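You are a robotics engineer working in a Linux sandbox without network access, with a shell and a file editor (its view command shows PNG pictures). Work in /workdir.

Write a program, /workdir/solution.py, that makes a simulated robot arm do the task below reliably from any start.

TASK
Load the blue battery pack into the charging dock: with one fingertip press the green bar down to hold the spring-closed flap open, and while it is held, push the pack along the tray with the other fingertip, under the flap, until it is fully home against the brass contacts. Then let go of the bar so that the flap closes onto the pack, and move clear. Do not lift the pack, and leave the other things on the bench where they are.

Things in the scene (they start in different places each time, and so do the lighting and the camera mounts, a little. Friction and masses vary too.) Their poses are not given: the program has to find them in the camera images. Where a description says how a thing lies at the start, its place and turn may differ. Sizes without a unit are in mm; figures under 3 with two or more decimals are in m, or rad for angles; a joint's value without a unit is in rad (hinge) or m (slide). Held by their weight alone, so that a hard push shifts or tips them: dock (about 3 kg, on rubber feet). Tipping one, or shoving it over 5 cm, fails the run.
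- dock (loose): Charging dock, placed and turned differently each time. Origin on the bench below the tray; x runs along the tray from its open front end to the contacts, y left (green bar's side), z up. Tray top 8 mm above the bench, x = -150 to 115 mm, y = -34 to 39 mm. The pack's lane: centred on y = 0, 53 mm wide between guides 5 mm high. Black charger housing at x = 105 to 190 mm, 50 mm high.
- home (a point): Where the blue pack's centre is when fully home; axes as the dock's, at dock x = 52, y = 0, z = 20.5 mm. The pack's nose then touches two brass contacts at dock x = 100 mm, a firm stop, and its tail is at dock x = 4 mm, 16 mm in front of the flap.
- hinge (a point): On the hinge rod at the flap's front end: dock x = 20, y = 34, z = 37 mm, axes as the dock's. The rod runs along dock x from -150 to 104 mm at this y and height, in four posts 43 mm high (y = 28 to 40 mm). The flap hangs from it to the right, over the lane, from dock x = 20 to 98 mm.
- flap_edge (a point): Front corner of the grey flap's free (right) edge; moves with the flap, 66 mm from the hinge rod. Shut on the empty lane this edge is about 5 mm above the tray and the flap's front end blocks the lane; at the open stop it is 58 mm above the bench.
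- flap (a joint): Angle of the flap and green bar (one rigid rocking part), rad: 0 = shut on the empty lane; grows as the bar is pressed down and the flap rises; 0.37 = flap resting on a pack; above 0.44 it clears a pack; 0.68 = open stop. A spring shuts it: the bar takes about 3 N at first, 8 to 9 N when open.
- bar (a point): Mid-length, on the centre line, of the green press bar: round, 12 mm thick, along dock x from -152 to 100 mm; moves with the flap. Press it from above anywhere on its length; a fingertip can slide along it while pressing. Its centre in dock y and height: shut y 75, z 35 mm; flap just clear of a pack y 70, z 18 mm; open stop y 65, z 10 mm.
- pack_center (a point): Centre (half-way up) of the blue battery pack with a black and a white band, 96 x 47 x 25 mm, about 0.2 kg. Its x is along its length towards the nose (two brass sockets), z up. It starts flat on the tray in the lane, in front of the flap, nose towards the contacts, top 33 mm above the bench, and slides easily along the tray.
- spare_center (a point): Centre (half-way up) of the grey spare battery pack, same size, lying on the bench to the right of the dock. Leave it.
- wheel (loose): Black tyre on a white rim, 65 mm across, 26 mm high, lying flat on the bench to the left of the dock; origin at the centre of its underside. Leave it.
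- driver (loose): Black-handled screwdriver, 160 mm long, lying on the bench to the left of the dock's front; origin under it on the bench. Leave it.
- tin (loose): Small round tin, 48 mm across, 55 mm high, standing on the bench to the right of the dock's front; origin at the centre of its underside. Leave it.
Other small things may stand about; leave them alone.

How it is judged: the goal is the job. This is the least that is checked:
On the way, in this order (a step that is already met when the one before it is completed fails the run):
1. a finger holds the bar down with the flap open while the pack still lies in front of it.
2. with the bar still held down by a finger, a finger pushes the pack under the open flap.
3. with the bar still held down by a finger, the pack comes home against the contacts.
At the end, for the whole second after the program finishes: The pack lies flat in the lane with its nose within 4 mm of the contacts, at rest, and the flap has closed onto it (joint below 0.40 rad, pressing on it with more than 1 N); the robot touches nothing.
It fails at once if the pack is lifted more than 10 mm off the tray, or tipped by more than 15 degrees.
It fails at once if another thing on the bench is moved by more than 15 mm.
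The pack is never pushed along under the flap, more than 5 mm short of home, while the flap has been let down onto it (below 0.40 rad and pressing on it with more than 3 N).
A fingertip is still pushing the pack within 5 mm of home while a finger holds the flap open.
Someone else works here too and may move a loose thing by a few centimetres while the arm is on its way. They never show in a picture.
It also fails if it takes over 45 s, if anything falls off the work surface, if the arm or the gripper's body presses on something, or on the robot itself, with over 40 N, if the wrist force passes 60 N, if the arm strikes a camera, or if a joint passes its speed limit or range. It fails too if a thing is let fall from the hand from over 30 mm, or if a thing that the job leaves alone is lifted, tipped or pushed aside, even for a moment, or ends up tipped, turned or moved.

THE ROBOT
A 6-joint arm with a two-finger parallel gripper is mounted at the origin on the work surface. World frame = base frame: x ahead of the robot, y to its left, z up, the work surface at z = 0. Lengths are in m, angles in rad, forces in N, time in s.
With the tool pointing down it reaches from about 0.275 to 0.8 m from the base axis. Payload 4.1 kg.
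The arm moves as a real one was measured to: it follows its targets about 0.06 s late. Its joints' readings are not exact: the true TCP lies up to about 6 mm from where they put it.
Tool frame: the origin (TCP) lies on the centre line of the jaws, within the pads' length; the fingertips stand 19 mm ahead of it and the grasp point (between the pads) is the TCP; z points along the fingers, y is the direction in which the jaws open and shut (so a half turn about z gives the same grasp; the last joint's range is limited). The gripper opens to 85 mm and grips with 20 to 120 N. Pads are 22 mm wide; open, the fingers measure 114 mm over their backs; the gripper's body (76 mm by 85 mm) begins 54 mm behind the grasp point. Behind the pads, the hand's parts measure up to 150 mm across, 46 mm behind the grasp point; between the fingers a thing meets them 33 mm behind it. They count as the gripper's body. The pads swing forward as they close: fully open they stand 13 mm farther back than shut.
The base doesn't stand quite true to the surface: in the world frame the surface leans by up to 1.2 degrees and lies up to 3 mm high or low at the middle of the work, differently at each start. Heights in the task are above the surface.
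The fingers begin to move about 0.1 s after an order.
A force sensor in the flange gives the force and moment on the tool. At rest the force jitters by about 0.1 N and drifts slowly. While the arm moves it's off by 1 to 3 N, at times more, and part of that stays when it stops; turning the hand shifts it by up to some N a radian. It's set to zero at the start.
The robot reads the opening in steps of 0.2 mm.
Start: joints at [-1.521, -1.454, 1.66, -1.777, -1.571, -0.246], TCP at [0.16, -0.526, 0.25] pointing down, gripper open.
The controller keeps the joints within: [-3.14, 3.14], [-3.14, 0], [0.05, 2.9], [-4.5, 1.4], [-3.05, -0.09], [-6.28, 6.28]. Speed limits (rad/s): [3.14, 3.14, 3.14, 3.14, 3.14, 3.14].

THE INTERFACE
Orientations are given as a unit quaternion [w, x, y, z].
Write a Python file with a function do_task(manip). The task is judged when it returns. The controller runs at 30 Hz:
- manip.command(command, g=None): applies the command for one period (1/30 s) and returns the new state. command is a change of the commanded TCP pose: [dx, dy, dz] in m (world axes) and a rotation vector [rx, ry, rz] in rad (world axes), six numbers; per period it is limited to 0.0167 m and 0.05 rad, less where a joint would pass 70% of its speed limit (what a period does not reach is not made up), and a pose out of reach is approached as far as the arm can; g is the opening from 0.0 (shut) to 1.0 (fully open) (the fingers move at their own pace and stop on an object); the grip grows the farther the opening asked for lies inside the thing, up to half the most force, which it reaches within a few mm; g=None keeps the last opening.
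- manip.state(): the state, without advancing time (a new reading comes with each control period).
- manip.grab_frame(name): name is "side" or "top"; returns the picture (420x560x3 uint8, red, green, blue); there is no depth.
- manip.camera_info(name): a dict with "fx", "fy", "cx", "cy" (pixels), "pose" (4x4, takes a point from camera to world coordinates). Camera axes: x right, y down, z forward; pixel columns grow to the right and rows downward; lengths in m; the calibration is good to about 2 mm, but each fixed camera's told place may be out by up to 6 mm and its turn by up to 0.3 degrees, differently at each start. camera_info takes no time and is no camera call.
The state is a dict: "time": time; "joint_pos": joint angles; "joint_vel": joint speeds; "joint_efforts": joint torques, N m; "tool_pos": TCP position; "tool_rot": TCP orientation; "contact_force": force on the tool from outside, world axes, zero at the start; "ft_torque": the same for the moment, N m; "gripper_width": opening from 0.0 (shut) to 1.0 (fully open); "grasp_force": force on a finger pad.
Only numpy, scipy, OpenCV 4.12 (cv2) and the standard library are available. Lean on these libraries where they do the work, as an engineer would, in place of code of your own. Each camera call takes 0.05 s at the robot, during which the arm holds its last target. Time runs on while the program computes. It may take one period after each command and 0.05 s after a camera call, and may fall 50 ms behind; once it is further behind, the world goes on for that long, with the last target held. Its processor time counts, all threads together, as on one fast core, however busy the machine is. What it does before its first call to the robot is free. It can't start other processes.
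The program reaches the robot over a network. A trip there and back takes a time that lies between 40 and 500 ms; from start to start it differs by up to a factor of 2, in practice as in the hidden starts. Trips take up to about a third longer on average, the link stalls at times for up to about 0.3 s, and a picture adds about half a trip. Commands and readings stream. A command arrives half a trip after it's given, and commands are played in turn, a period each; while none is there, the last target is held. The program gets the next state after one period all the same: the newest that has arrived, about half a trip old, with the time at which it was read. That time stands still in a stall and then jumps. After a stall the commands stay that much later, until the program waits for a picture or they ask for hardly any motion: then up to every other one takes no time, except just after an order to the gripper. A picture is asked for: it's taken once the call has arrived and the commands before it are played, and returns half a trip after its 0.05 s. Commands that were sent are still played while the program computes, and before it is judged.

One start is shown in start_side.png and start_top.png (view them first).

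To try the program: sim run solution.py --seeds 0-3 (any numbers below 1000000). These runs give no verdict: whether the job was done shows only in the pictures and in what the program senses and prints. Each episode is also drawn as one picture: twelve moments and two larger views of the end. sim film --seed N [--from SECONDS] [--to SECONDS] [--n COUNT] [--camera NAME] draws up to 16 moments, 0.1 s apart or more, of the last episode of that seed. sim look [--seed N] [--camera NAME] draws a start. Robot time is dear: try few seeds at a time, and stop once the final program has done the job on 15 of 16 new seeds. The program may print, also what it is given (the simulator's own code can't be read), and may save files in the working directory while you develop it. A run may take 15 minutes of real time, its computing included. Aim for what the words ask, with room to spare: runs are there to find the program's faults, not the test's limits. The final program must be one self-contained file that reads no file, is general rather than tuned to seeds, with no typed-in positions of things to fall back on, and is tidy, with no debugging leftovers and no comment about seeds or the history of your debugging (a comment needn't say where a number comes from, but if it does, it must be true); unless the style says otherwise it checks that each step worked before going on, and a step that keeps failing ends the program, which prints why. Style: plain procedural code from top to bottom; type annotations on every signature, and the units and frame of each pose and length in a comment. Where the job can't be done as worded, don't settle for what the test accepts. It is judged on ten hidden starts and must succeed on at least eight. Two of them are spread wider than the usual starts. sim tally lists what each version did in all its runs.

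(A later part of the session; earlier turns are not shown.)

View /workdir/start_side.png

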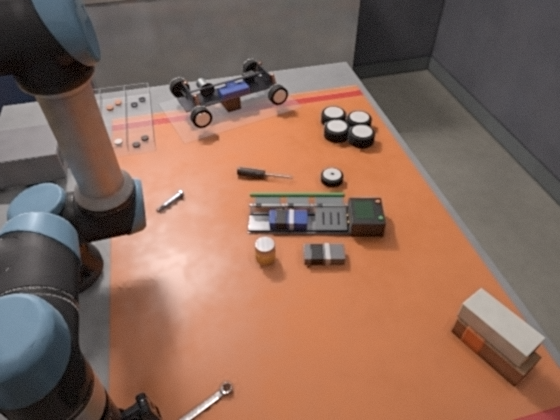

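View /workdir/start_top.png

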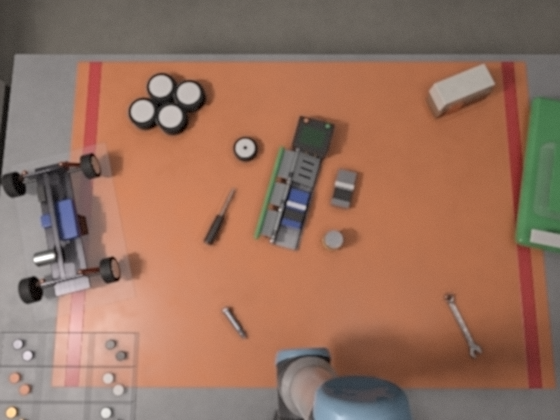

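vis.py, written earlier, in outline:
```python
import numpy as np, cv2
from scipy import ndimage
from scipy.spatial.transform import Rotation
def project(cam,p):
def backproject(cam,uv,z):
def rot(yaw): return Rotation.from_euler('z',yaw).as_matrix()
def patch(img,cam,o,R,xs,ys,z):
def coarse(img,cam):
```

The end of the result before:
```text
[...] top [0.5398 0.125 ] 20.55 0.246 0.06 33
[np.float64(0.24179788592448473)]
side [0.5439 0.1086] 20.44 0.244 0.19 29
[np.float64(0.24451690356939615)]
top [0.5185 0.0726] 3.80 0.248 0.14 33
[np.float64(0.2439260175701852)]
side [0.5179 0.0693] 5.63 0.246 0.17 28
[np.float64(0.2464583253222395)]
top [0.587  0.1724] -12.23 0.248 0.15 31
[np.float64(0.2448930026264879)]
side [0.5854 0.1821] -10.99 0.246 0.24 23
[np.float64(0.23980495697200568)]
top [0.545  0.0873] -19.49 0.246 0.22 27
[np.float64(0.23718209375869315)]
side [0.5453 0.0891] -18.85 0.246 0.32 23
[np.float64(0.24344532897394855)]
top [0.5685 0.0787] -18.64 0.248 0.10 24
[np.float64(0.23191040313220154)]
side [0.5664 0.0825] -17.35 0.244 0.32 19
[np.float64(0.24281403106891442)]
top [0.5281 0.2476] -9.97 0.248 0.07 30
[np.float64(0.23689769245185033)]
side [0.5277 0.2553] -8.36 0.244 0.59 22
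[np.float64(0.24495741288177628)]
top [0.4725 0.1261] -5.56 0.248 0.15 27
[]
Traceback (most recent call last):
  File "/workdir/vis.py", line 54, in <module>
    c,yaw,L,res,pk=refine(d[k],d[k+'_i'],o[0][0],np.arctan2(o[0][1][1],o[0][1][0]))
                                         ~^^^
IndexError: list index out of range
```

```bash
cd /workdir; (sed '/^if __name__/,$d' vis.py; cat <<'E'
import pickle
def do_task(m):
    log=[];pics=[]
    cams={k:m.camera_info(k) for k in('top','side')}
    def snap(tag):
        pics.append((tag,{k:m.grab_frame(k) for k in cams},m.state()))
    snap('start')
    img=pics[0][1]['top']
    o=coarse(img,cams['top'])
    c,yaw,*_=refine(img,cams['top'],o[0][0],np.arctan2(o[0][1][1],o[0][1][0]))
    R=rot(yaw);O=np.r_[c,0]-R@[-.026,.075,0]
    s=m.state();cur=np.array(s['tool_pos'])
    q=s['tool_rot'];R0=Rotation.from_quat(q,scalar_first=True)
    rv=(Rotation.from_matrix(R@np.diag([1,-1,-1]))*R0.inv()).as_rotvec()
    def go(p,T,tag,rv=np.zeros(3),g=None,smooth=True):
        nonlocal cur
        tgt=O+R@np.array(p);n=int(T*30);u=np.linspace(0,1,n+1)
        if smooth:u=u*u*(3-2*u)
        d=tgt-cur
        for k in np.diff(u):
            cur=cur+d*k
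            s=m.command(np.r_[d*k,rv*k],g);log.append((tag,cur.copy(),s))
    go([-.13,.041,.085],3,'travel',rv,62/85)
    go([-.13,.041,.085],.6,'wait');snap('hover')
    go([-.13,.041,.065],.6,'down');go([-.13,.041,.065],.5,'wait');snap('low')
    go([-.13,.041,.048],1.7,'press',smooth=False);go([-.13,.041,.048],.5,'wait');snap('p1')
    go([-.13,.036,.035],1.3,'press',smooth=False);go([-.13,.036,.035],.5,'wait');snap('p2')
    go([-.03,.036,.035],3,'slide');go([-.03,.036,.035],.5,'wait');snap('s1')
    f0=np.mean([l[2]['contact_force'] for l in log[-5:]],0)@R
    x=-.03
    while x<.01:
        x+=.005/30;go([x,.036,.035],.034,'creep')
        if (np.array(log[-1][2]['contact_force'])@R-f0)[0]<-10:break
    go([x,.036,.035],.5,'wait');snap('home')
    go([x-.005,.036,.035],.5,'back')
    go([x-.005,.041,.07],1.5,'up');go([x-.005,.041,.07],.5,'wait');snap('end')
    pickle.dump(dict(log=log,pics=pics,O=O,R=R,cams=cams),open('data/e1.pkl','wb'))
E
) > e1.py; sim run e1.py --seeds 0
cat > plot.py <<'E'
import pickle,sys,numpy as np,cv2
from vis import *
d=pickle.load(open(sys.argv[1],'rb'));R=d['R'];O=d['O']
np.set_printoptions(precision=2,suppress=True,linewidth=200)
for i,(tag,c,s) in enumerate(d['log']):
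    if i%int(sys.argv[2])==0 and i>70: print(tag,'%.2f'%s['time'],(c-O)@R*1e3,(s['tool_pos']-O)@R*1e3,s['contact_force']@R,s['ft_torque']@R,'%.1f %.1f'%(s['gripper_width']*85,s['grasp_force']))
ims=[]
for tag,p,s in d['pics']:
    r=[]
    for k in('side','top'):
        u,v=project(d['cams'][k],O+R@[-.03,.03,.05]).astype(int)
        r.append(cv2.resize(p[k][v-55:v+55,u-70:u+70],None,fx=3.5,fy=3.5,interpolation=cv2.INTER_CUBIC))
    ims.append(np.hstack(r))
if len(ims)%2:ims.append(ims[-1])
cv2.imwrite('z1.png',np.vstack([np.hstack(ims[i:i+2]) for i in range(0,len(ims),2)])[...,::-1])
E
python3 plot.py data/e1.pkl 3
```

```text
seed 0: ran (26.39 s)
  peaks (forces smoothed over 0.04 s; joint_speed as a share of its limit): {'wrist_N': 20.36, 'joint_speed': 0.28}
seed 0 drawn, picture: /workdir/pics/film_9_0.png
1 run
travel 2.64 [-140.51  -24.53  100.47] [-143.75  -44.85  105.28] [-4.13 -2.58 -0.35] [-0.06  0.15  0.03] 62.0 0.0
travel 2.74 [-137.31   -4.57   95.76] [-140.16  -22.27   99.93] [-4.4  -1.64 -1.39] [-0.07  0.15  0.02] 62.0 0.0
travel 2.84 [-134.62   12.17   91.8 ] [-137.01   -2.67   95.29] [-4.38 -3.06 -0.17] [-0.06  0.16  0.03] 62.0 0.0
travel 2.94 [-132.5    25.38   88.69] [-134.41   13.72   91.42] [-3.88 -2.03 -0.19] [-0.03  0.14  0.05] 62.0 0.0
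travel 3.04 [-131.     34.76   86.47] [-132.39   26.54   88.36] [-4.59 -2.73  0.53] [-0.02  0.13  0.02] 62.0 0.0
travel 3.14 [-130.16   39.98   85.24] [-130.94   35.47   86.27] [-4.44 -3.23 -0.15] [-0.08  0.15  0.03] 62.0 0.0
wait 3.24 [-130.   41.   85.] [-130.21   40.21   85.16] [-4.39 -3.01  0.01] [-0.05  0.14  0.03] 62.0 0.0
wait 3.34 [-130.   41.   85.] [-130.05   41.06   84.92] [-4.72 -3.54  0.03] [-0.11  0.17  0.04] 62.0 0.0
wait 3.44 [-130.   41.   85.] [-130.02   41.01   84.99] [-4.74 -3.49  0.02] [-0.13  0.17  0.05] 62.0 0.0
wait 3.54 [-130.   41.   85.] [-130.01   40.99   84.99] [-4.82 -3.58  0.07] [-0.11  0.17  0.04] 62.0 0.0
wait 3.64 [-130.   41.   85.] [-129.98   40.98   85.02] [-4.79 -3.61  0.03] [-0.12  0.17  0.03] 62.0 0.0
wait 3.73 [-130.   41.   85.] [-130.01   40.98   85.01] [-4.85 -3.46 -0.06] [-0.14  0.16  0.04] 62.0 0.0
down 4.08 [-130.     41.     84.82] [-130.01   40.98   84.99] [-4.93 -3.53  0.06] [-0.14  0.17  0.06] 62.0 0.0
down 4.17 [-130.     41.     82.48] [-129.95   41.02   84.65] [-4.84 -3.58  0.42] [-0.13  0.17  0.03] 62.0 0.0
down 4.28 [-130.     41.     78.28] [-129.93   41.01   82.13] [-4.35 -3.38  0.54] [-0.1   0.17  0.04] 62.0 0.0
down 4.38 [-130.     41.     73.34] [-129.96   41.     77.81] [-5.13 -3.2   0.09] [-0.12  0.18  0.04] 62.0 0.0
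down 4.47 [-130.     41.     68.77] [-129.99   40.97   72.84] [-4.49 -2.77 -0.23] [-0.13  0.15  0.03] 62.0 0.0
down 4.58 [-130.     41.     65.69] [-130.04   40.96   68.36] [-4.64 -3.21 -0.44] [-0.13  0.16  0.03] 62.0 0.0
wait 4.67 [-130.   41.   65.] [-130.09   40.98   65.64] [-4.62 -3.78 -0.6 ] [-0.11  0.16  0.03] 62.0 0.0
wait 4.78 [-130.   41.   65.] [-130.07   40.97   64.9 ] [-4.76 -3.54  0.13] [-0.1   0.16  0.03] 62.0 0.0
wait 4.88 [-130.   41.   65.] [-130.03   40.99   64.97] [-4.71 -3.43  0.05] [-0.13  0.17  0.02] 62.0 0.0
wait 4.97 [-130.   41.   65.] [-130.01   41.     64.99] [-4.71 -3.4  -0.14] [-0.13  0.17  0.04] 62.0 0.0
wait 5.08 [-130.   41.   65.] [-130.02   40.99   64.99] [-4.64 -3.38 -0.01] [-0.13  0.17  0.02] 62.0 0.0
press 5.41 [-130.     41.     64.67] [-130.     41.01   65.01] [-4.81 -3.26  0.07] [-0.12  0.16  0.04] 62.0 0.0
press 5.51 [-130.     41.     63.67] [-129.96   41.     64.61] [-4.72 -3.51  0.19] [-0.12  0.16  0.02] 62.0 0.0
press 5.61 [-130.     41.     62.67] [-130.02   40.98   63.56] [-4.75 -3.14  0.23] [-0.12  0.17  0.02] 62.0 0.0
press 5.71 [-130.     41.     61.67] [-130.01   40.99   62.56] [-4.3  -3.62  0.17] [-0.13  0.16  0.02] 62.0 0.0
press 5.81 [-130.     41.     60.67] [-130.     40.97   61.57] [-4.61 -2.97 -0.03] [-0.1   0.15  0.05] 62.0 0.0
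press 5.91 [-130.     41.     59.67] [-130.02   41.01   60.56] [-4.49 -3.3   0.08] [-0.12  0.15  0.02] 62.0 0.0
press 6.01 [-130.     41.     58.67] [-130.01   40.99   59.56] [-4.69 -3.07  0.17] [-0.1   0.16  0.03] 62.0 0.0
press 6.11 [-130.     41.     57.67] [-129.98   41.     58.58] [-4.67 -3.15  0.07] [-0.11  0.17  0.04] 62.0 0.0
press 6.21 [-130.     41.     56.67] [-129.99   40.99   57.57] [-4.59 -3.43 -0.01] [-0.11  0.15  0.03] 62.0 0.0
press 6.30 [-130.     41.     55.67] [-130.01   40.99   56.64] [-4.69 -3.46 -0.01] [-0.1   0.16  0.02] 62.0 0.0
press 6.41 [-130.     41.     54.67] [-130.02   40.98   55.55] [-4.5  -3.21  0.08] [-0.12  0.16  0.02] 62.0 0.0
press 6.51 [-130.     41.     53.67] [-129.94   41.03   54.67] [-6.06 -3.67  2.94] [-0.03  0.45  0.08] 62.0 1.4
press 6.61 [-130.     41.     52.67] [-129.93   41.07   53.71] [-5.8  -2.81  2.93] [0.08 0.44 0.07] 62.0 1.5
press 6.71 [-130.     41.     51.67] [-129.94   41.14   52.73] [-5.76 -2.32  3.24] [0.18 0.44 0.08] 62.0 1.6
press 6.81 [-130.     41.     50.67] [-129.94   41.16   51.77] [-5.71 -2.53  3.2 ] [0.25 0.45 0.07] 62.0 1.6
press 6.91 [-130.     41.     49.67] [-129.92   41.18   50.77] [-6.19 -2.07  3.64] [0.28 0.43 0.06] 62.0 1.7
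press 7.01 [-130.     41.     48.67] [-129.91   41.19   49.79] [-5.8  -2.46  3.75] [0.25 0.44 0.08] 62.0 1.8
wait 7.11 [-130.   41.   48.] [-129.92   41.17   48.79] [-6.13 -2.3   3.8 ] [0.23 0.44 0.07] 62.0 1.9
wait 7.20 [-130.   41.   48.] [-129.91   41.15   48.24] [-5.63 -2.23  3.68] [0.21 0.37 0.06] 62.0 1.8
wait 7.31 [-130.   41.   48.] [-129.9    41.15   48.23] [-5.61 -2.34  3.75] [0.23 0.41 0.06] 62.0 1.8
wait 7.40 [-130.   41.   48.] [-129.89   41.17   48.25] [-5.67 -2.48  3.85] [0.22 0.41 0.06] 62.0 1.8
wait 7.51 [-130.   41.   48.] [-129.9    41.16   48.24] [-5.88 -2.31  3.67] [0.2  0.43 0.06] 62.0 1.8
press 7.83 [-130.     40.87   47.67] [-129.91   41.16   48.23] [-5.84 -2.47  3.96] [0.22 0.41 0.08] 62.0 1.8
press 7.93 [-130.     40.49   46.67] [-129.83   41.01   47.85] [-5.66 -1.35  3.93] [0.38 0.43 0.07] 62.0 1.9
press 8.03 [-130.     40.1    45.67] [-129.89   40.72   46.85] [-5.66 -1.24  3.92] [0.61 0.41 0.08] 62.0 1.9
press 8.13 [-130.     39.72   44.67] [-129.88   40.42   45.85] [-5.58 -0.21  3.83] [0.82 0.42 0.09] 62.0 2.0
press 8.23 [-130.     39.33   43.67] [-129.92   40.05   44.84] [-5.96 -0.2   4.51] [0.84 0.5  0.08] 62.0 2.0
press 8.33 [-130.     38.95   42.67] [-129.93   39.7    43.87] [-5.92 -0.71  4.58] [0.84 0.54 0.08] 62.0 2.1
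press 8.43 [-130.     38.56   41.67] [-129.95   39.32   42.85] [-6.56 -0.51  4.54] [0.89 0.61 0.11] 62.0 2.1
press 8.53 [-130.     38.18   40.67] [-129.97   38.94   41.85] [-6.54  0.25  4.43] [0.9  0.63 0.1 ] 62.0 2.2
press 8.62 [-130.     37.79   39.67] [-129.98   38.62   40.93] [-6.4  -0.39  4.3 ] [0.89 0.68 0.11] 62.0 2.2
press 8.73 [-130.     37.41   38.67] [-129.97   38.19   39.85] [-6.37  0.24  4.85] [0.91 0.7  0.11] 62.0 2.3
press 8.83 [-130.     37.03   37.67] [-129.97   37.78   38.85] [-6.85  0.1   4.61] [0.94 0.71 0.1 ] 62.0 2.3
press 8.93 [-130.     36.64   36.67] [-129.97   37.43   37.85] [-7.2   0.01  4.89] [0.95 0.71 0.11] 62.0 2.4
press 9.03 [-130.     36.26   35.67] [-129.94   37.05   36.88] [-6.67 -0.14  5.39] [0.98 0.71 0.11] 62.0 2.5
wait 9.13 [-130.   36.   35.] [-129.95   36.68   35.89] [-6.79 -0.05  5.3 ] [0.95 0.7  0.11] 62.0 2.6
wait 9.23 [-130.   36.   35.] [-129.97   36.45   35.3 ] [-6.63  0.01  5.16] [0.97 0.66 0.1 ] 62.0 2.6
wait 9.33 [-130.   36.   35.] [-129.93   36.44   35.31] [-6.69  0.12  5.24] [0.97 0.68 0.11] 62.0 2.6
wait 9.43 [-130.   36.   35.] [-129.92   36.45   35.34] [-6.51 -0.07  5.26] [0.96 0.68 0.1 ] 62.0 2.6
wait 9.53 [-130.   36.   35.] [-129.94   36.45   35.33] [-6.5  -0.02  5.08] [0.95 0.68 0.12] 62.0 2.6
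slide 9.87 [-129.96   36.     35.  ] [-129.94   36.47   35.34] [-6.72 -0.06  5.07] [0.95 0.69 0.09] 62.0 2.6
slide 9.96 [-129.42   36.     35.  ] [-129.9    36.45   35.32] [-7.18 -0.17  5.34] [0.94 0.83 0.13] 62.0 2.7
slide 10.07 [-128.28   36.     35.  ] [-129.56   36.44   35.18] [-9.69 -0.73  5.55] [0.73 1.49 0.21] 62.0 2.8
slide 10.17 [-126.57   36.     35.  ] [-128.41   36.34   35.11] [-10.26  -1.63   6.06] [0.46 1.6  0.22] 62.0 3.0
slide 10.27 [-124.34   36.     35.  ] [-126.66   36.33   35.11] [-10.3   -2.52   5.91] [0.36 1.67 0.24] 62.0 3.0
slide 10.37 [-121.64   36.     35.  ] [-124.35   36.31   35.14] [-10.42  -2.82   6.24] [0.35 1.7  0.26] 62.0 3.0
slide 10.47 [-118.51   36.     35.  ] [-121.6    36.32   35.16] [-10.4   -1.64   5.86] [0.35 1.67 0.21] 62.0 3.1
slide 10.57 [-115.   36.   35.] [-118.43   36.3    35.14] [-10.38  -2.74   6.12] [0.32 1.66 0.22] 62.0 3.1
slide 10.67 [-111.14   36.     35.  ] [-114.85   36.3    35.16] [-9.98 -2.63  6.74] [0.29 1.69 0.23] 62.0 3.1
slide 10.77 [-106.99   36.     35.  ] [-110.97   36.28   35.15] [-10.97  -2.84   6.46] [0.3  1.72 0.22] 62.0 3.1
slide 10.87 [-102.58   36.     35.  ] [-106.8    36.31   35.15] [-10.97  -2.95   6.24] [0.28 1.71 0.23] 62.0 3.2
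slide 10.96 [-97.97  36.    35.  ] [-102.79   36.29   35.13] [-10.59  -2.21   6.09] [0.3  1.82 0.21] 62.0 3.4
slide 11.06 [-93.19  36.    35.  ] [-98.17  36.29  35.15] [-11.12  -2.52   7.04] [0.27 1.89 0.2 ] 62.0 3.5
slide 11.17 [-88.3  36.   35. ] [-92.97  36.3   35.18] [-12.26  -2.68   6.56] [0.26 1.89 0.2 ] 62.0 3.6
slide 11.27 [-83.33  36.    35.  ] [-88.07  36.28  35.18] [-11.92  -2.8    7.19] [0.24 1.94 0.21] 62.0 3.6
slide 11.37 [-78.33  36.    35.  ] [-83.1   36.3   35.17] [-11.82  -2.97   7.  ] [0.26 1.91 0.2 ] 62.0 3.6
slide 11.47 [-73.35  36.    35.  ] [-78.09  36.29  35.2 ] [-11.77  -2.92   6.37] [0.22 1.97 0.21] 62.0 3.6
slide 11.57 [-68.43  36.    35.  ] [-73.13  36.31  35.19] [-11.92  -2.57   7.01] [0.23 1.96 0.21] 62.0 3.6
slide 11.66 [-63.61  36.    35.  ] [-68.62  36.32  35.19] [-11.44  -3.05   7.66] [0.24 1.97 0.2 ] 62.0 3.7
slide 11.77 [-58.94  36.    35.  ] [-63.4   36.28  35.21] [-11.64  -3.24   7.24] [0.2  2.   0.23] 62.0 3.7
slide 11.87 [-54.46  36.    35.  ] [-58.74  36.3   35.23] [-12.19  -3.25   7.17] [0.21 1.97 0.22] 62.0 3.7
slide 11.97 [-50.22  36.    35.  ] [-54.31  36.31  35.22] [-11.58  -2.78   6.84] [0.21 1.98 0.2 ] 62.0 3.7
slide 12.07 [-46.25  36.    35.  ] [-50.08  36.3   35.24] [-11.37  -2.92   7.09] [0.19 1.98 0.2 ] 62.0 3.7
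slide 12.17 [-42.62  36.    35.  ] [-46.14  36.27  35.24] [-11.82  -3.03   6.89] [0.17 2.01 0.23] 62.0 3.7
slide 12.27 [-39.36  36.    35.  ] [-42.56  36.3   35.23] [-12.36  -2.98   7.29] [0.2  2.04 0.23] 62.0 3.8
slide 12.37 [-36.51  36.    35.  ] [-39.34  36.29  35.23] [-11.83  -2.69   7.46] [0.19 2.03 0.23] 62.0 3.8
slide 12.47 [-34.12  36.    35.  ] [-36.54  36.32  35.25] [-12.25  -2.39   7.35] [0.2  2.01 0.2 ] 62.0 3.8
slide 12.57 [-32.23  36.    35.  ] [-34.22  36.31  35.23] [-12.05  -2.42   7.57] [0.17 2.1  0.24] 62.0 3.8
slide 12.67 [-30.89  36.    35.  ] [-32.39  36.29  35.23] [-12.33  -3.03   6.56] [0.21 1.97 0.22] 62.0 3.7
slide 12.77 [-30.15  36.    35.  ] [-31.11  36.28  35.21] [-11.27  -2.94   7.42] [0.19 1.93 0.2 ] 62.0 3.9
wait 12.87 [-30.  36.  35.] [-30.48  36.3   35.19] [-11.04  -2.72   7.24] [0.23 1.86 0.22] 62.0 3.6
wait 12.97 [-30.  36.  35.] [-30.37  36.29  35.19] [-12.29  -3.07   7.62] [0.17 2.17 0.25] 62.0 3.8
wait 13.07 [-30.  36.  35.] [-30.38  36.32  35.2 ] [-12.06  -2.8    7.35] [0.17 2.16 0.24] 62.0 3.7
wait 13.17 [-30.  36.  35.] [-30.35  36.29  35.22] [-12.27  -2.76   7.46] [0.17 2.15 0.26] 62.0 3.7
wait 13.27 [-30.  36.  35.] [-30.35  36.3   35.22] [-12.19  -2.89   7.3 ] [0.18 2.15 0.23] 62.0 3.7
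creep 13.59 [-29.83  36.    35.  ] [-30.39  36.32  35.21] [-12.21  -2.89   7.27] [0.17 2.15 0.23] 62.0 3.7
creep 13.70 [-29.33  36.    35.  ] [-30.16  36.31  35.2 ] [-12.23  -2.82   6.68] [0.17 2.01 0.17] 62.0 3.9
creep 13.80 [-28.83  36.    35.  ] [-29.62  36.33  35.23] [-11.29  -2.91   7.33] [0.24 1.94 0.22] 62.0 3.6
creep 13.90 [-28.33  36.    35.  ] [-29.13  36.33  35.24] [-12.68  -2.93   7.44] [0.21 2.21 0.25] 62.0 3.7
creep 14.00 [-27.83  36.    35.  ] [-28.61  36.31  35.25] [-13.33  -2.64   7.72] [0.2  2.38 0.25] 62.0 3.8
creep 14.10 [-27.33  36.    35.  ] [-28.15  36.34  35.22] [-11.43  -2.89   7.93] [0.16 1.84 0.19] 62.0 3.9
creep 14.20 [-26.83  36.    35.  ] [-27.62  36.32  35.23] [-11.56  -2.57   7.36] [0.23 1.96 0.22] 62.0 3.6
creep 14.30 [-26.33  36.    35.  ] [-27.11  36.33  35.24] [-12.74  -2.79   7.41] [0.22 2.22 0.25] 62.0 3.7
creep 14.40 [-25.83  36.    35.  ] [-26.62  36.31  35.24] [-13.06  -3.08   7.48] [0.18 2.38 0.24] 62.0 3.9
creep 14.50 [-25.33  36.    35.  ] [-26.16  36.34  35.21] [-11.25  -2.93   7.62] [0.15 1.86 0.19] 62.0 4.0
creep 14.59 [-24.83  36.    35.  ] [-25.67  36.32  35.24] [-11.45  -3.07   7.17] [0.15 1.86 0.18] 62.0 4.0
creep 14.69 [-24.33  36.    35.  ] [-25.16  36.34  35.24] [-11.53  -2.73   7.11] [0.23 1.94 0.24] 62.0 3.7
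creep 14.80 [-23.83  36.    35.  ] [-24.64  36.32  35.22] [-13.26  -3.11   7.4 ] [0.19 2.39 0.25] 62.0 3.9
creep 14.90 [-23.33  36.    35.  ] [-24.14  36.35  35.26] [-11.25  -3.41   7.33] [0.15 1.85 0.18] 62.0 4.0
creep 15.00 [-22.83  36.    35.  ] [-23.63  36.34  35.23] [-11.58  -2.89   7.06] [0.23 1.96 0.22] 62.0 3.6
creep 15.10 [-22.33  36.    35.  ] [-23.09  36.32  35.27] [-12.62  -2.79   7.45] [0.2  2.21 0.25] 62.0 3.7
creep 15.20 [-21.83  36.    35.  ] [-22.6   36.29  35.27] [-13.4   -3.32   7.69] [0.19 2.39 0.25] 62.0 3.9
creep 15.30 [-21.33  36.    35.  ] [-22.12  36.34  35.26] [-11.09  -3.3    7.43] [0.16 1.85 0.18] 62.0 4.0
creep 15.40 [-20.83  36.    35.  ] [-21.63  36.32  35.24] [-11.55  -2.99   7.26] [0.23 1.99 0.23] 62.0 3.6
creep 15.50 [-20.33  36.    35.  ] [-21.1   36.32  35.25] [-12.6   -3.33   7.32] [0.18 2.24 0.25] 62.0 3.8
creep 15.60 [-19.83  36.    35.  ] [-20.64  36.33  35.25] [-13.15  -3.5    7.63] [0.18 2.38 0.25] 62.0 3.9
creep 15.70 [-19.33  36.    35.  ] [-20.15  36.34  35.21] [-10.96  -2.96   7.54] [0.17 1.84 0.2 ] 62.0 4.0
creep 15.80 [-18.83  36.    35.  ] [-19.62  36.34  35.25] [-11.5   -2.59   7.11] [0.23 2.   0.24] 62.0 3.6
creep 15.90 [-18.33  36.    35.  ] [-19.12  36.32  35.25] [-12.77  -2.87   7.25] [0.2  2.28 0.26] 62.0 3.8
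creep 16.00 [-17.83  36.    35.  ] [-18.62  36.3   35.24] [-13.4   -2.67   7.48] [0.19 2.37 0.25] 62.0 3.9
creep 16.10 [-17.33  36.    35.  ] [-18.11  36.33  35.25] [-10.97  -2.59   7.58] [0.19 1.86 0.19] 62.0 3.9
creep 16.20 [-16.83  36.    35.  ] [-17.63  36.31  35.21] [-11.59  -2.89   7.1 ] [0.23 2.   0.25] 62.0 3.6
creep 16.30 [-16.33  36.    35.  ] [-17.1   36.29  35.27] [-12.85  -3.11   7.33] [0.19 2.32 0.26] 62.0 3.9
creep 16.40 [-15.83  36.    35.  ] [-16.62  36.33  35.27] [-13.61  -3.18   7.21] [0.18 2.28 0.21] 62.0 3.9
creep 16.50 [-15.33  36.    35.  ] [-16.17  36.32  35.27] [-12.62  -2.7    7.25] [0.18 2.24 0.25] 62.0 3.8
creep 16.60 [-14.83  36.    35.  ] [-15.99  36.34  35.24] [-11.46  -3.11   7.18] [0.15 1.89 0.19] 62.0 4.0
creep 16.70 [-14.33  36.    35.  ] [-15.43  36.31  35.24] [-11.93  -2.68   7.05] [0.23 2.04 0.26] 62.0 3.6
creep 16.80 [-13.83  36.    35.  ] [-14.96  36.31  35.23] [-13.06  -2.8    7.32] [0.2  2.35 0.24] 62.0 3.9
creep 16.90 [-13.33  36.    35.  ] [-14.45  36.33  35.24] [-11.58  -2.69   6.9 ] [0.16 1.92 0.16] 62.0 3.9
creep 17.00 [-12.83  36.    35.  ] [-13.97  36.32  35.23] [-11.4   -2.9    7.27] [0.23 1.96 0.24] 62.0 3.7
creep 17.10 [-12.33  36.    35.  ] [-13.44  36.31  35.24] [-12.56  -2.77   7.6 ] [0.21 2.23 0.26] 62.0 3.8
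creep 17.20 [-11.83  36.    35.  ] [-12.94  36.32  35.27] [-13.23  -3.08   7.49] [0.17 2.36 0.25] 62.0 3.9
creep 17.30 [-11.33  36.    35.  ] [-12.47  36.33  35.25] [-11.4   -3.16   7.37] [0.16 1.87 0.2 ] 62.0 3.9
creep 17.40 [-10.83  36.    35.  ] [-12.01  36.31  35.24] [-15.6   -3.67   9.32] [0.03 2.92 0.09] 62.0 5.5
creep 17.50 [-10.33  36.    35.  ] [-11.8   36.34  35.22] [-19.84  -4.38  11.63] [-0.19  4.05 -0.08] 62.0 8.1
creep 17.60 [-9.83 36.   35.  ] [-11.48  36.38  35.17] [-20.11  -3.42  11.22] [-0.01  4.09 -0.18] 62.0 8.6
creep 17.70 [-9.33 36.   35.  ] [-10.97  36.46  35.2 ] [-20.44  -2.96  11.58] [ 0.07  4.13 -0.22] 62.0 9.1
creep 17.80 [-8.83 36.   35.  ] [-10.47  36.47  35.2 ] [-20.36  -2.44  11.71] [ 0.11  4.09 -0.29] 62.0 9.3
creep 17.90 [-8.33 36.   35.  ] [-9.97 36.48 35.2 ] [-20.3   -2.4   11.52] [ 0.09  4.07 -0.27] 62.0 9.4
creep 17.99 [-7.83 36.   35.  ] [-9.51 36.46 35.19] [-20.12  -2.48  11.73] [ 0.1   4.05 -0.3 ] 62.0 9.4
creep 18.10 [-7.33 36.   35.  ] [-8.95 36.47 35.22] [-19.89  -2.73  11.71] [ 0.09  4.05 -0.3 ] 62.0 9.5
creep 18.20 [-6.83 36.   35.  ] [-8.49 36.46 35.18] [-19.97  -2.83  11.36] [ 0.08  4.06 -0.3 ] 62.0 9.5
creep 18.30 [-6.33 36.   35.  ] [-7.94 36.45 35.21] [-19.46  -2.8   11.65] [ 0.08  4.05 -0.33] 62.0 9.6
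creep 18.40 [-5.83 36.   35.  ] [-7.45 36.41 35.2 ] [-19.71  -2.94  11.59] [ 0.03  4.02 -0.36] 62.0 9.6
creep 18.49 [-5.33 36.   35.  ] [-7.   36.42 35.17] [-19.74  -2.98  11.76] [ 0.03  4.02 -0.35] 62.0 9.7
creep 18.60 [-4.83 36.   35.  ] [-6.44 36.43 35.22] [-20.09  -3.06  11.86] [ 0.02  4.02 -0.34] 62.0 9.7
creep 18.70 [-4.33 36.   35.  ] [-5.95 36.41 35.18] [-19.7   -3.02  11.47] [ 0.    4.03 -0.34] 62.0 9.7
creep 18.80 [-3.83 36.   35.  ] [-5.44 36.4  35.18] [-20.06  -2.91  11.28] [ 0.02  4.01 -0.35] 62.0 9.7
creep 18.90 [-3.33 36.   35.  ] [-4.95 36.43 35.2 ] [-19.68  -3.11  11.31] [ 0.    4.   -0.35] 62.0 9.8
creep 19.00 [-2.83 36.   35.  ] [-4.44 36.4  35.18] [-19.69  -3.61  11.41] [-0.02  4.02 -0.37] 62.0 9.8
creep 19.10 [-2.33 36.   35.  ] [-3.97 36.44 35.18] [-19.5   -3.14  11.47] [-0.    3.99 -0.36] 62.0 9.8
creep 19.19 [-1.83 36.   35.  ] [-3.47 36.41 35.22] [-19.99  -3.05  11.41] [-0.02  3.99 -0.36] 62.0 9.8
creep 19.30 [-1.33 36.   35.  ] [-2.95 36.41 35.17] [-20.1   -3.17  11.36] [-0.03  4.02 -0.38] 62.0 9.8
creep 19.40 [-0.83 36.   35.  ] [-2.46 36.41 35.17] [-19.95  -3.54  11.03] [-0.02  4.01 -0.38] 62.0 9.9
creep 19.50 [-0.33 36.   35.  ] [-1.93 36.39 35.18] [-19.89  -3.11  11.31] [-0.03  3.99 -0.37] 62.0 9.9
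creep 19.60 [ 0.17 36.   35.  ] [-1.44 36.39 35.18] [-19.6   -2.76  11.34] [-0.01  3.99 -0.38] 62.0 9.9
creep 19.70 [ 0.67 36.   35.  ] [-0.95 36.42 35.17] [-19.68  -3.    11.2 ] [-0.01  3.97 -0.38] 62.0 9.9
creep 19.80 [ 1.17 36.   35.  ] [-0.43 36.37 35.2 ] [-19.92  -2.77  11.52] [-0.02  4.   -0.37] 62.0 9.9
creep 19.90 [ 1.67 36.   35.  ] [ 0.06 36.37 35.18] [-20.09  -3.23  11.35] [-0.02  4.   -0.4 ] 62.0 9.9
creep 20.00 [ 2.17 36.   35.  ] [ 0.57 36.4  35.2 ] [-19.77  -2.98  11.45] [-0.02  3.99 -0.39] 62.0 9.9
creep 20.10 [ 2.67 36.   35.  ] [ 1.05 36.4  35.19] [-19.82  -3.14  11.48] [-0.01  3.99 -0.39] 62.0 9.9
creep 20.20 [ 3.17 36.   35.  ] [ 1.57 36.38 35.2 ] [-19.66  -3.15  11.53] [-0.02  4.01 -0.39] 62.0 9.9
creep 20.30 [ 3.67 36.   35.  ] [ 2.06 36.38 35.16] [-19.84  -3.16  11.46] [-0.04  3.99 -0.37] 62.0 9.9
creep 20.40 [ 4.17 36.   35.  ] [ 2.56 36.39 35.17] [-19.82  -3.42  11.29] [-0.05  3.98 -0.4 ] 62.0 9.9
creep 20.50 [ 4.67 36.   35.  ] [ 3.07 36.36 35.19] [-19.4   -3.26  11.06] [-0.03  3.97 -0.4 ] 62.0 9.9
creep 20.60 [ 5.17 36.   35.  ] [ 3.56 36.4  35.2 ] [-19.27  -3.17  11.2 ] [-0.04  3.95 -0.39] 62.0 9.9
creep 20.70 [ 5.67 36.   35.  ] [ 4.05 36.39 35.17] [-19.44  -3.07  10.87] [-0.04  3.97 -0.38] 62.0 9.9
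creep 20.80 [ 6.17 36.   35.  ] [ 4.57 36.39 35.18] [-19.56  -3.26  11.2 ] [-0.05  3.98 -0.4 ] 62.0 9.9
creep 20.90 [ 6.67 36.   35.  ] [ 5.06 36.36 35.19] [-19.64  -3.28  10.98] [-0.04  3.98 -0.37] 62.0 9.9
creep 21.00 [ 7.17 36.   35.  ] [ 5.58 36.37 35.18] [-19.9   -3.42  11.2 ] [-0.05  3.98 -0.39] 62.0 9.9
creep 21.09 [ 7.67 36.   35.  ] [ 6.02 36.39 35.18] [-19.49  -3.26  11.11] [-0.04  3.98 -0.39] 62.0 9.9
creep 21.20 [ 8.17 36.   35.  ] [ 6.59 36.39 35.18] [-19.82  -3.19  11.38] [-0.05  3.99 -0.39] 62.0 9.9
creep 21.30 [ 8.67 36.   35.  ] [ 7.06 36.37 35.2 ] [-20.03  -2.9   11.07] [-0.05  3.97 -0.38] 62.0 9.9
creep 21.40 [ 9.17 36.   35.  ] [ 7.55 36.38 35.17] [-19.8   -2.9   11.29] [-0.06  3.97 -0.4 ] 62.0 9.9
creep 21.49 [ 9.67 36.   35.  ] [ 8.   36.39 35.16] [-20.05  -3.07  11.  ] [-0.04  3.98 -0.41] 62.0 9.9
creep 21.60 [10.17 36.   35.  ] [ 8.54 36.38 35.17] [-19.48  -3.09  10.99] [-0.03  3.96 -0.4 ] 62.0 9.9
wait 21.70 [10.17 36.   35.  ] [ 9.06 36.38 35.16] [-19.83  -3.31  10.71] [-0.03  3.97 -0.4 ] 62.0 9.9
wait 21.80 [10.17 36.   35.  ] [ 9.35 36.39 35.19] [-19.31  -2.89  10.71] [-0.01  3.9  -0.4 ] 62.0 9.8
wait 21.90 [10.17 36.   35.  ] [ 9.36 36.39 35.18] [-19.38  -2.84  10.61] [-0.03  3.88 -0.38] 62.0 9.8
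wait 22.00 [10.17 36.   35.  ] [ 9.36 36.38 35.18] [-19.39  -2.89  10.8 ] [-0.    3.87 -0.38] 62.0 9.8
wait 22.10 [10.17 36.   35.  ] [ 9.38 36.37 35.18] [-19.38  -2.87  10.81] [-0.01  3.85 -0.39] 62.0 9.8
back 22.43 [ 9.65 36.   35.  ] [ 9.32 36.38 35.18] [-18.36  -2.61  10.45] [ 0.01  3.7  -0.36] 62.0 9.5
back 22.52 [ 8.41 36.   35.  ] [ 9.04 36.42 35.24] [-10.84  -1.71   5.77] [ 0.44  1.69 -0.25] 62.0 6.6
back 22.62 [ 6.93 36.   35.  ] [ 8.59 36.41 35.58] [-1.32 -0.37  4.54] [ 0.9  -0.78 -0.14] 62.0 3.2
back 22.73 [ 5.69 36.   35.  ] [ 7.71 36.31 36.03] [ 0.52 -1.87  5.83] [ 0.5  -1.26 -0.13] 62.0 3.1
back 22.82 [ 5.17 36.   35.  ] [ 6.63 36.18 36.09] [ 1.46 -1.61  5.92] [ 0.36 -1.54 -0.18] 62.0 3.2
up 22.93 [ 5.17 36.06 35.45] [ 6.27 36.14 36.2 ] [ 2.01 -1.58  6.38] [ 0.46 -1.63 -0.18] 62.0 3.1
up 23.02 [ 5.17 36.24 36.7 ] [ 6.17 36.25 36.64] [ 1.21 -1.26  5.63] [ 0.61 -1.44 -0.15] 62.0 2.9
up 23.12 [ 5.17 36.52 38.64] [ 5.98 36.53 37.83] [-0.92 -1.01  5.69] [ 0.71 -0.82 -0.07] 62.0 2.6
up 23.23 [ 5.17 36.88 41.14] [ 5.77 36.93 39.65] [-2.51  0.07  4.23] [ 0.89 -0.62 -0.06] 62.0 2.2
up 23.32 [ 5.17 37.3  44.07] [ 5.45 37.15 41.9 ] [-4.79 -3.31 -0.56] [-0.14  0.16  0.04] 62.0 0.0
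up 23.43 [ 5.17 37.76 47.32] [ 5.14 37.34 44.44] [-4.5  -3.13 -0.17] [-0.12  0.16  0.05] 62.0 0.0
up 23.52 [ 5.17 38.25 50.75] [ 5.14 37.8  47.68] [-4.63 -2.95 -0.57] [-0.11  0.14  0.03] 62.0 0.0
up 23.62 [ 5.17 38.75 54.25] [ 5.16 38.29 51.12] [-4.27 -3.42 -0.49] [-0.13  0.15  0.04] 62.0 0.0
up 23.73 [ 5.17 39.24 57.68] [ 5.18 38.8  54.64] [-4.71 -3.55 -0.04] [-0.12  0.16  0.03] 62.0 0.0
up 23.82 [ 5.17 39.7  60.93] [ 5.14 39.28 58.04] [-4.02 -2.95 -0.08] [-0.11  0.17  0.02] 62.0 0.0
up 23.93 [ 5.17 40.12 63.86] [ 5.15 39.75 61.24] [-4.28 -3.44 -0.52] [-0.12  0.15  0.04] 62.0 0.0
up 24.02 [ 5.17 40.48 66.36] [ 5.19 40.16 64.18] [-4.83 -2.99 -0.61] [-0.14  0.15  0.03] 62.0 0.0
up 24.06 [ 5.17 40.76 68.3 ] [ 5.16 40.27 65.02] [-4.66 -3.32 -0.92] [-0.14  0.15  0.05] 62.0 0.0
up 24.06 [ 5.17 40.94 69.55] [ 5.16 40.27 65.02] [-4.66 -3.32 -0.92] [-0.14  0.15  0.05] 62.0 0.0
up 24.32 [ 5.17 41.   70.  ] [ 5.18 40.57 67.12] [-4.32 -3.34 -0.04] [-0.12  0.13  0.03] 62.0 0.0
wait 24.43 [ 5.17 41.   70.  ] [ 5.12 40.68 67.98] [-4.44 -3.57  0.16] [-0.11  0.16  0.06] 62.0 0.0
wait 24.52 [ 5.17 41.   70.  ] [ 5.17 40.9  69.39] [-4.88 -3.48  0.07] [-0.12  0.18  0.02] 62.0 0.0
wait 24.62 [ 5.17 41.   70.  ] [ 5.21 40.99 70.02] [-4.56 -3.03  0.01] [-0.11  0.16  0.03] 62.0 0.0
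wait 24.73 [ 5.17 41.   70.  ] [ 5.16 41.   70.01] [-5.29 -3.11 -0.22] [-0.12  0.16  0.06] 62.0 0.0
wait 24.82 [ 5.17 41.   70.  ] [ 5.15 40.99 69.99] [-4.96 -3.02 -0.26] [-0.12  0.18  0.04] 62.0 0.0
```

View /workdir/z1.png

View /workdir/pics/film_9_0.png

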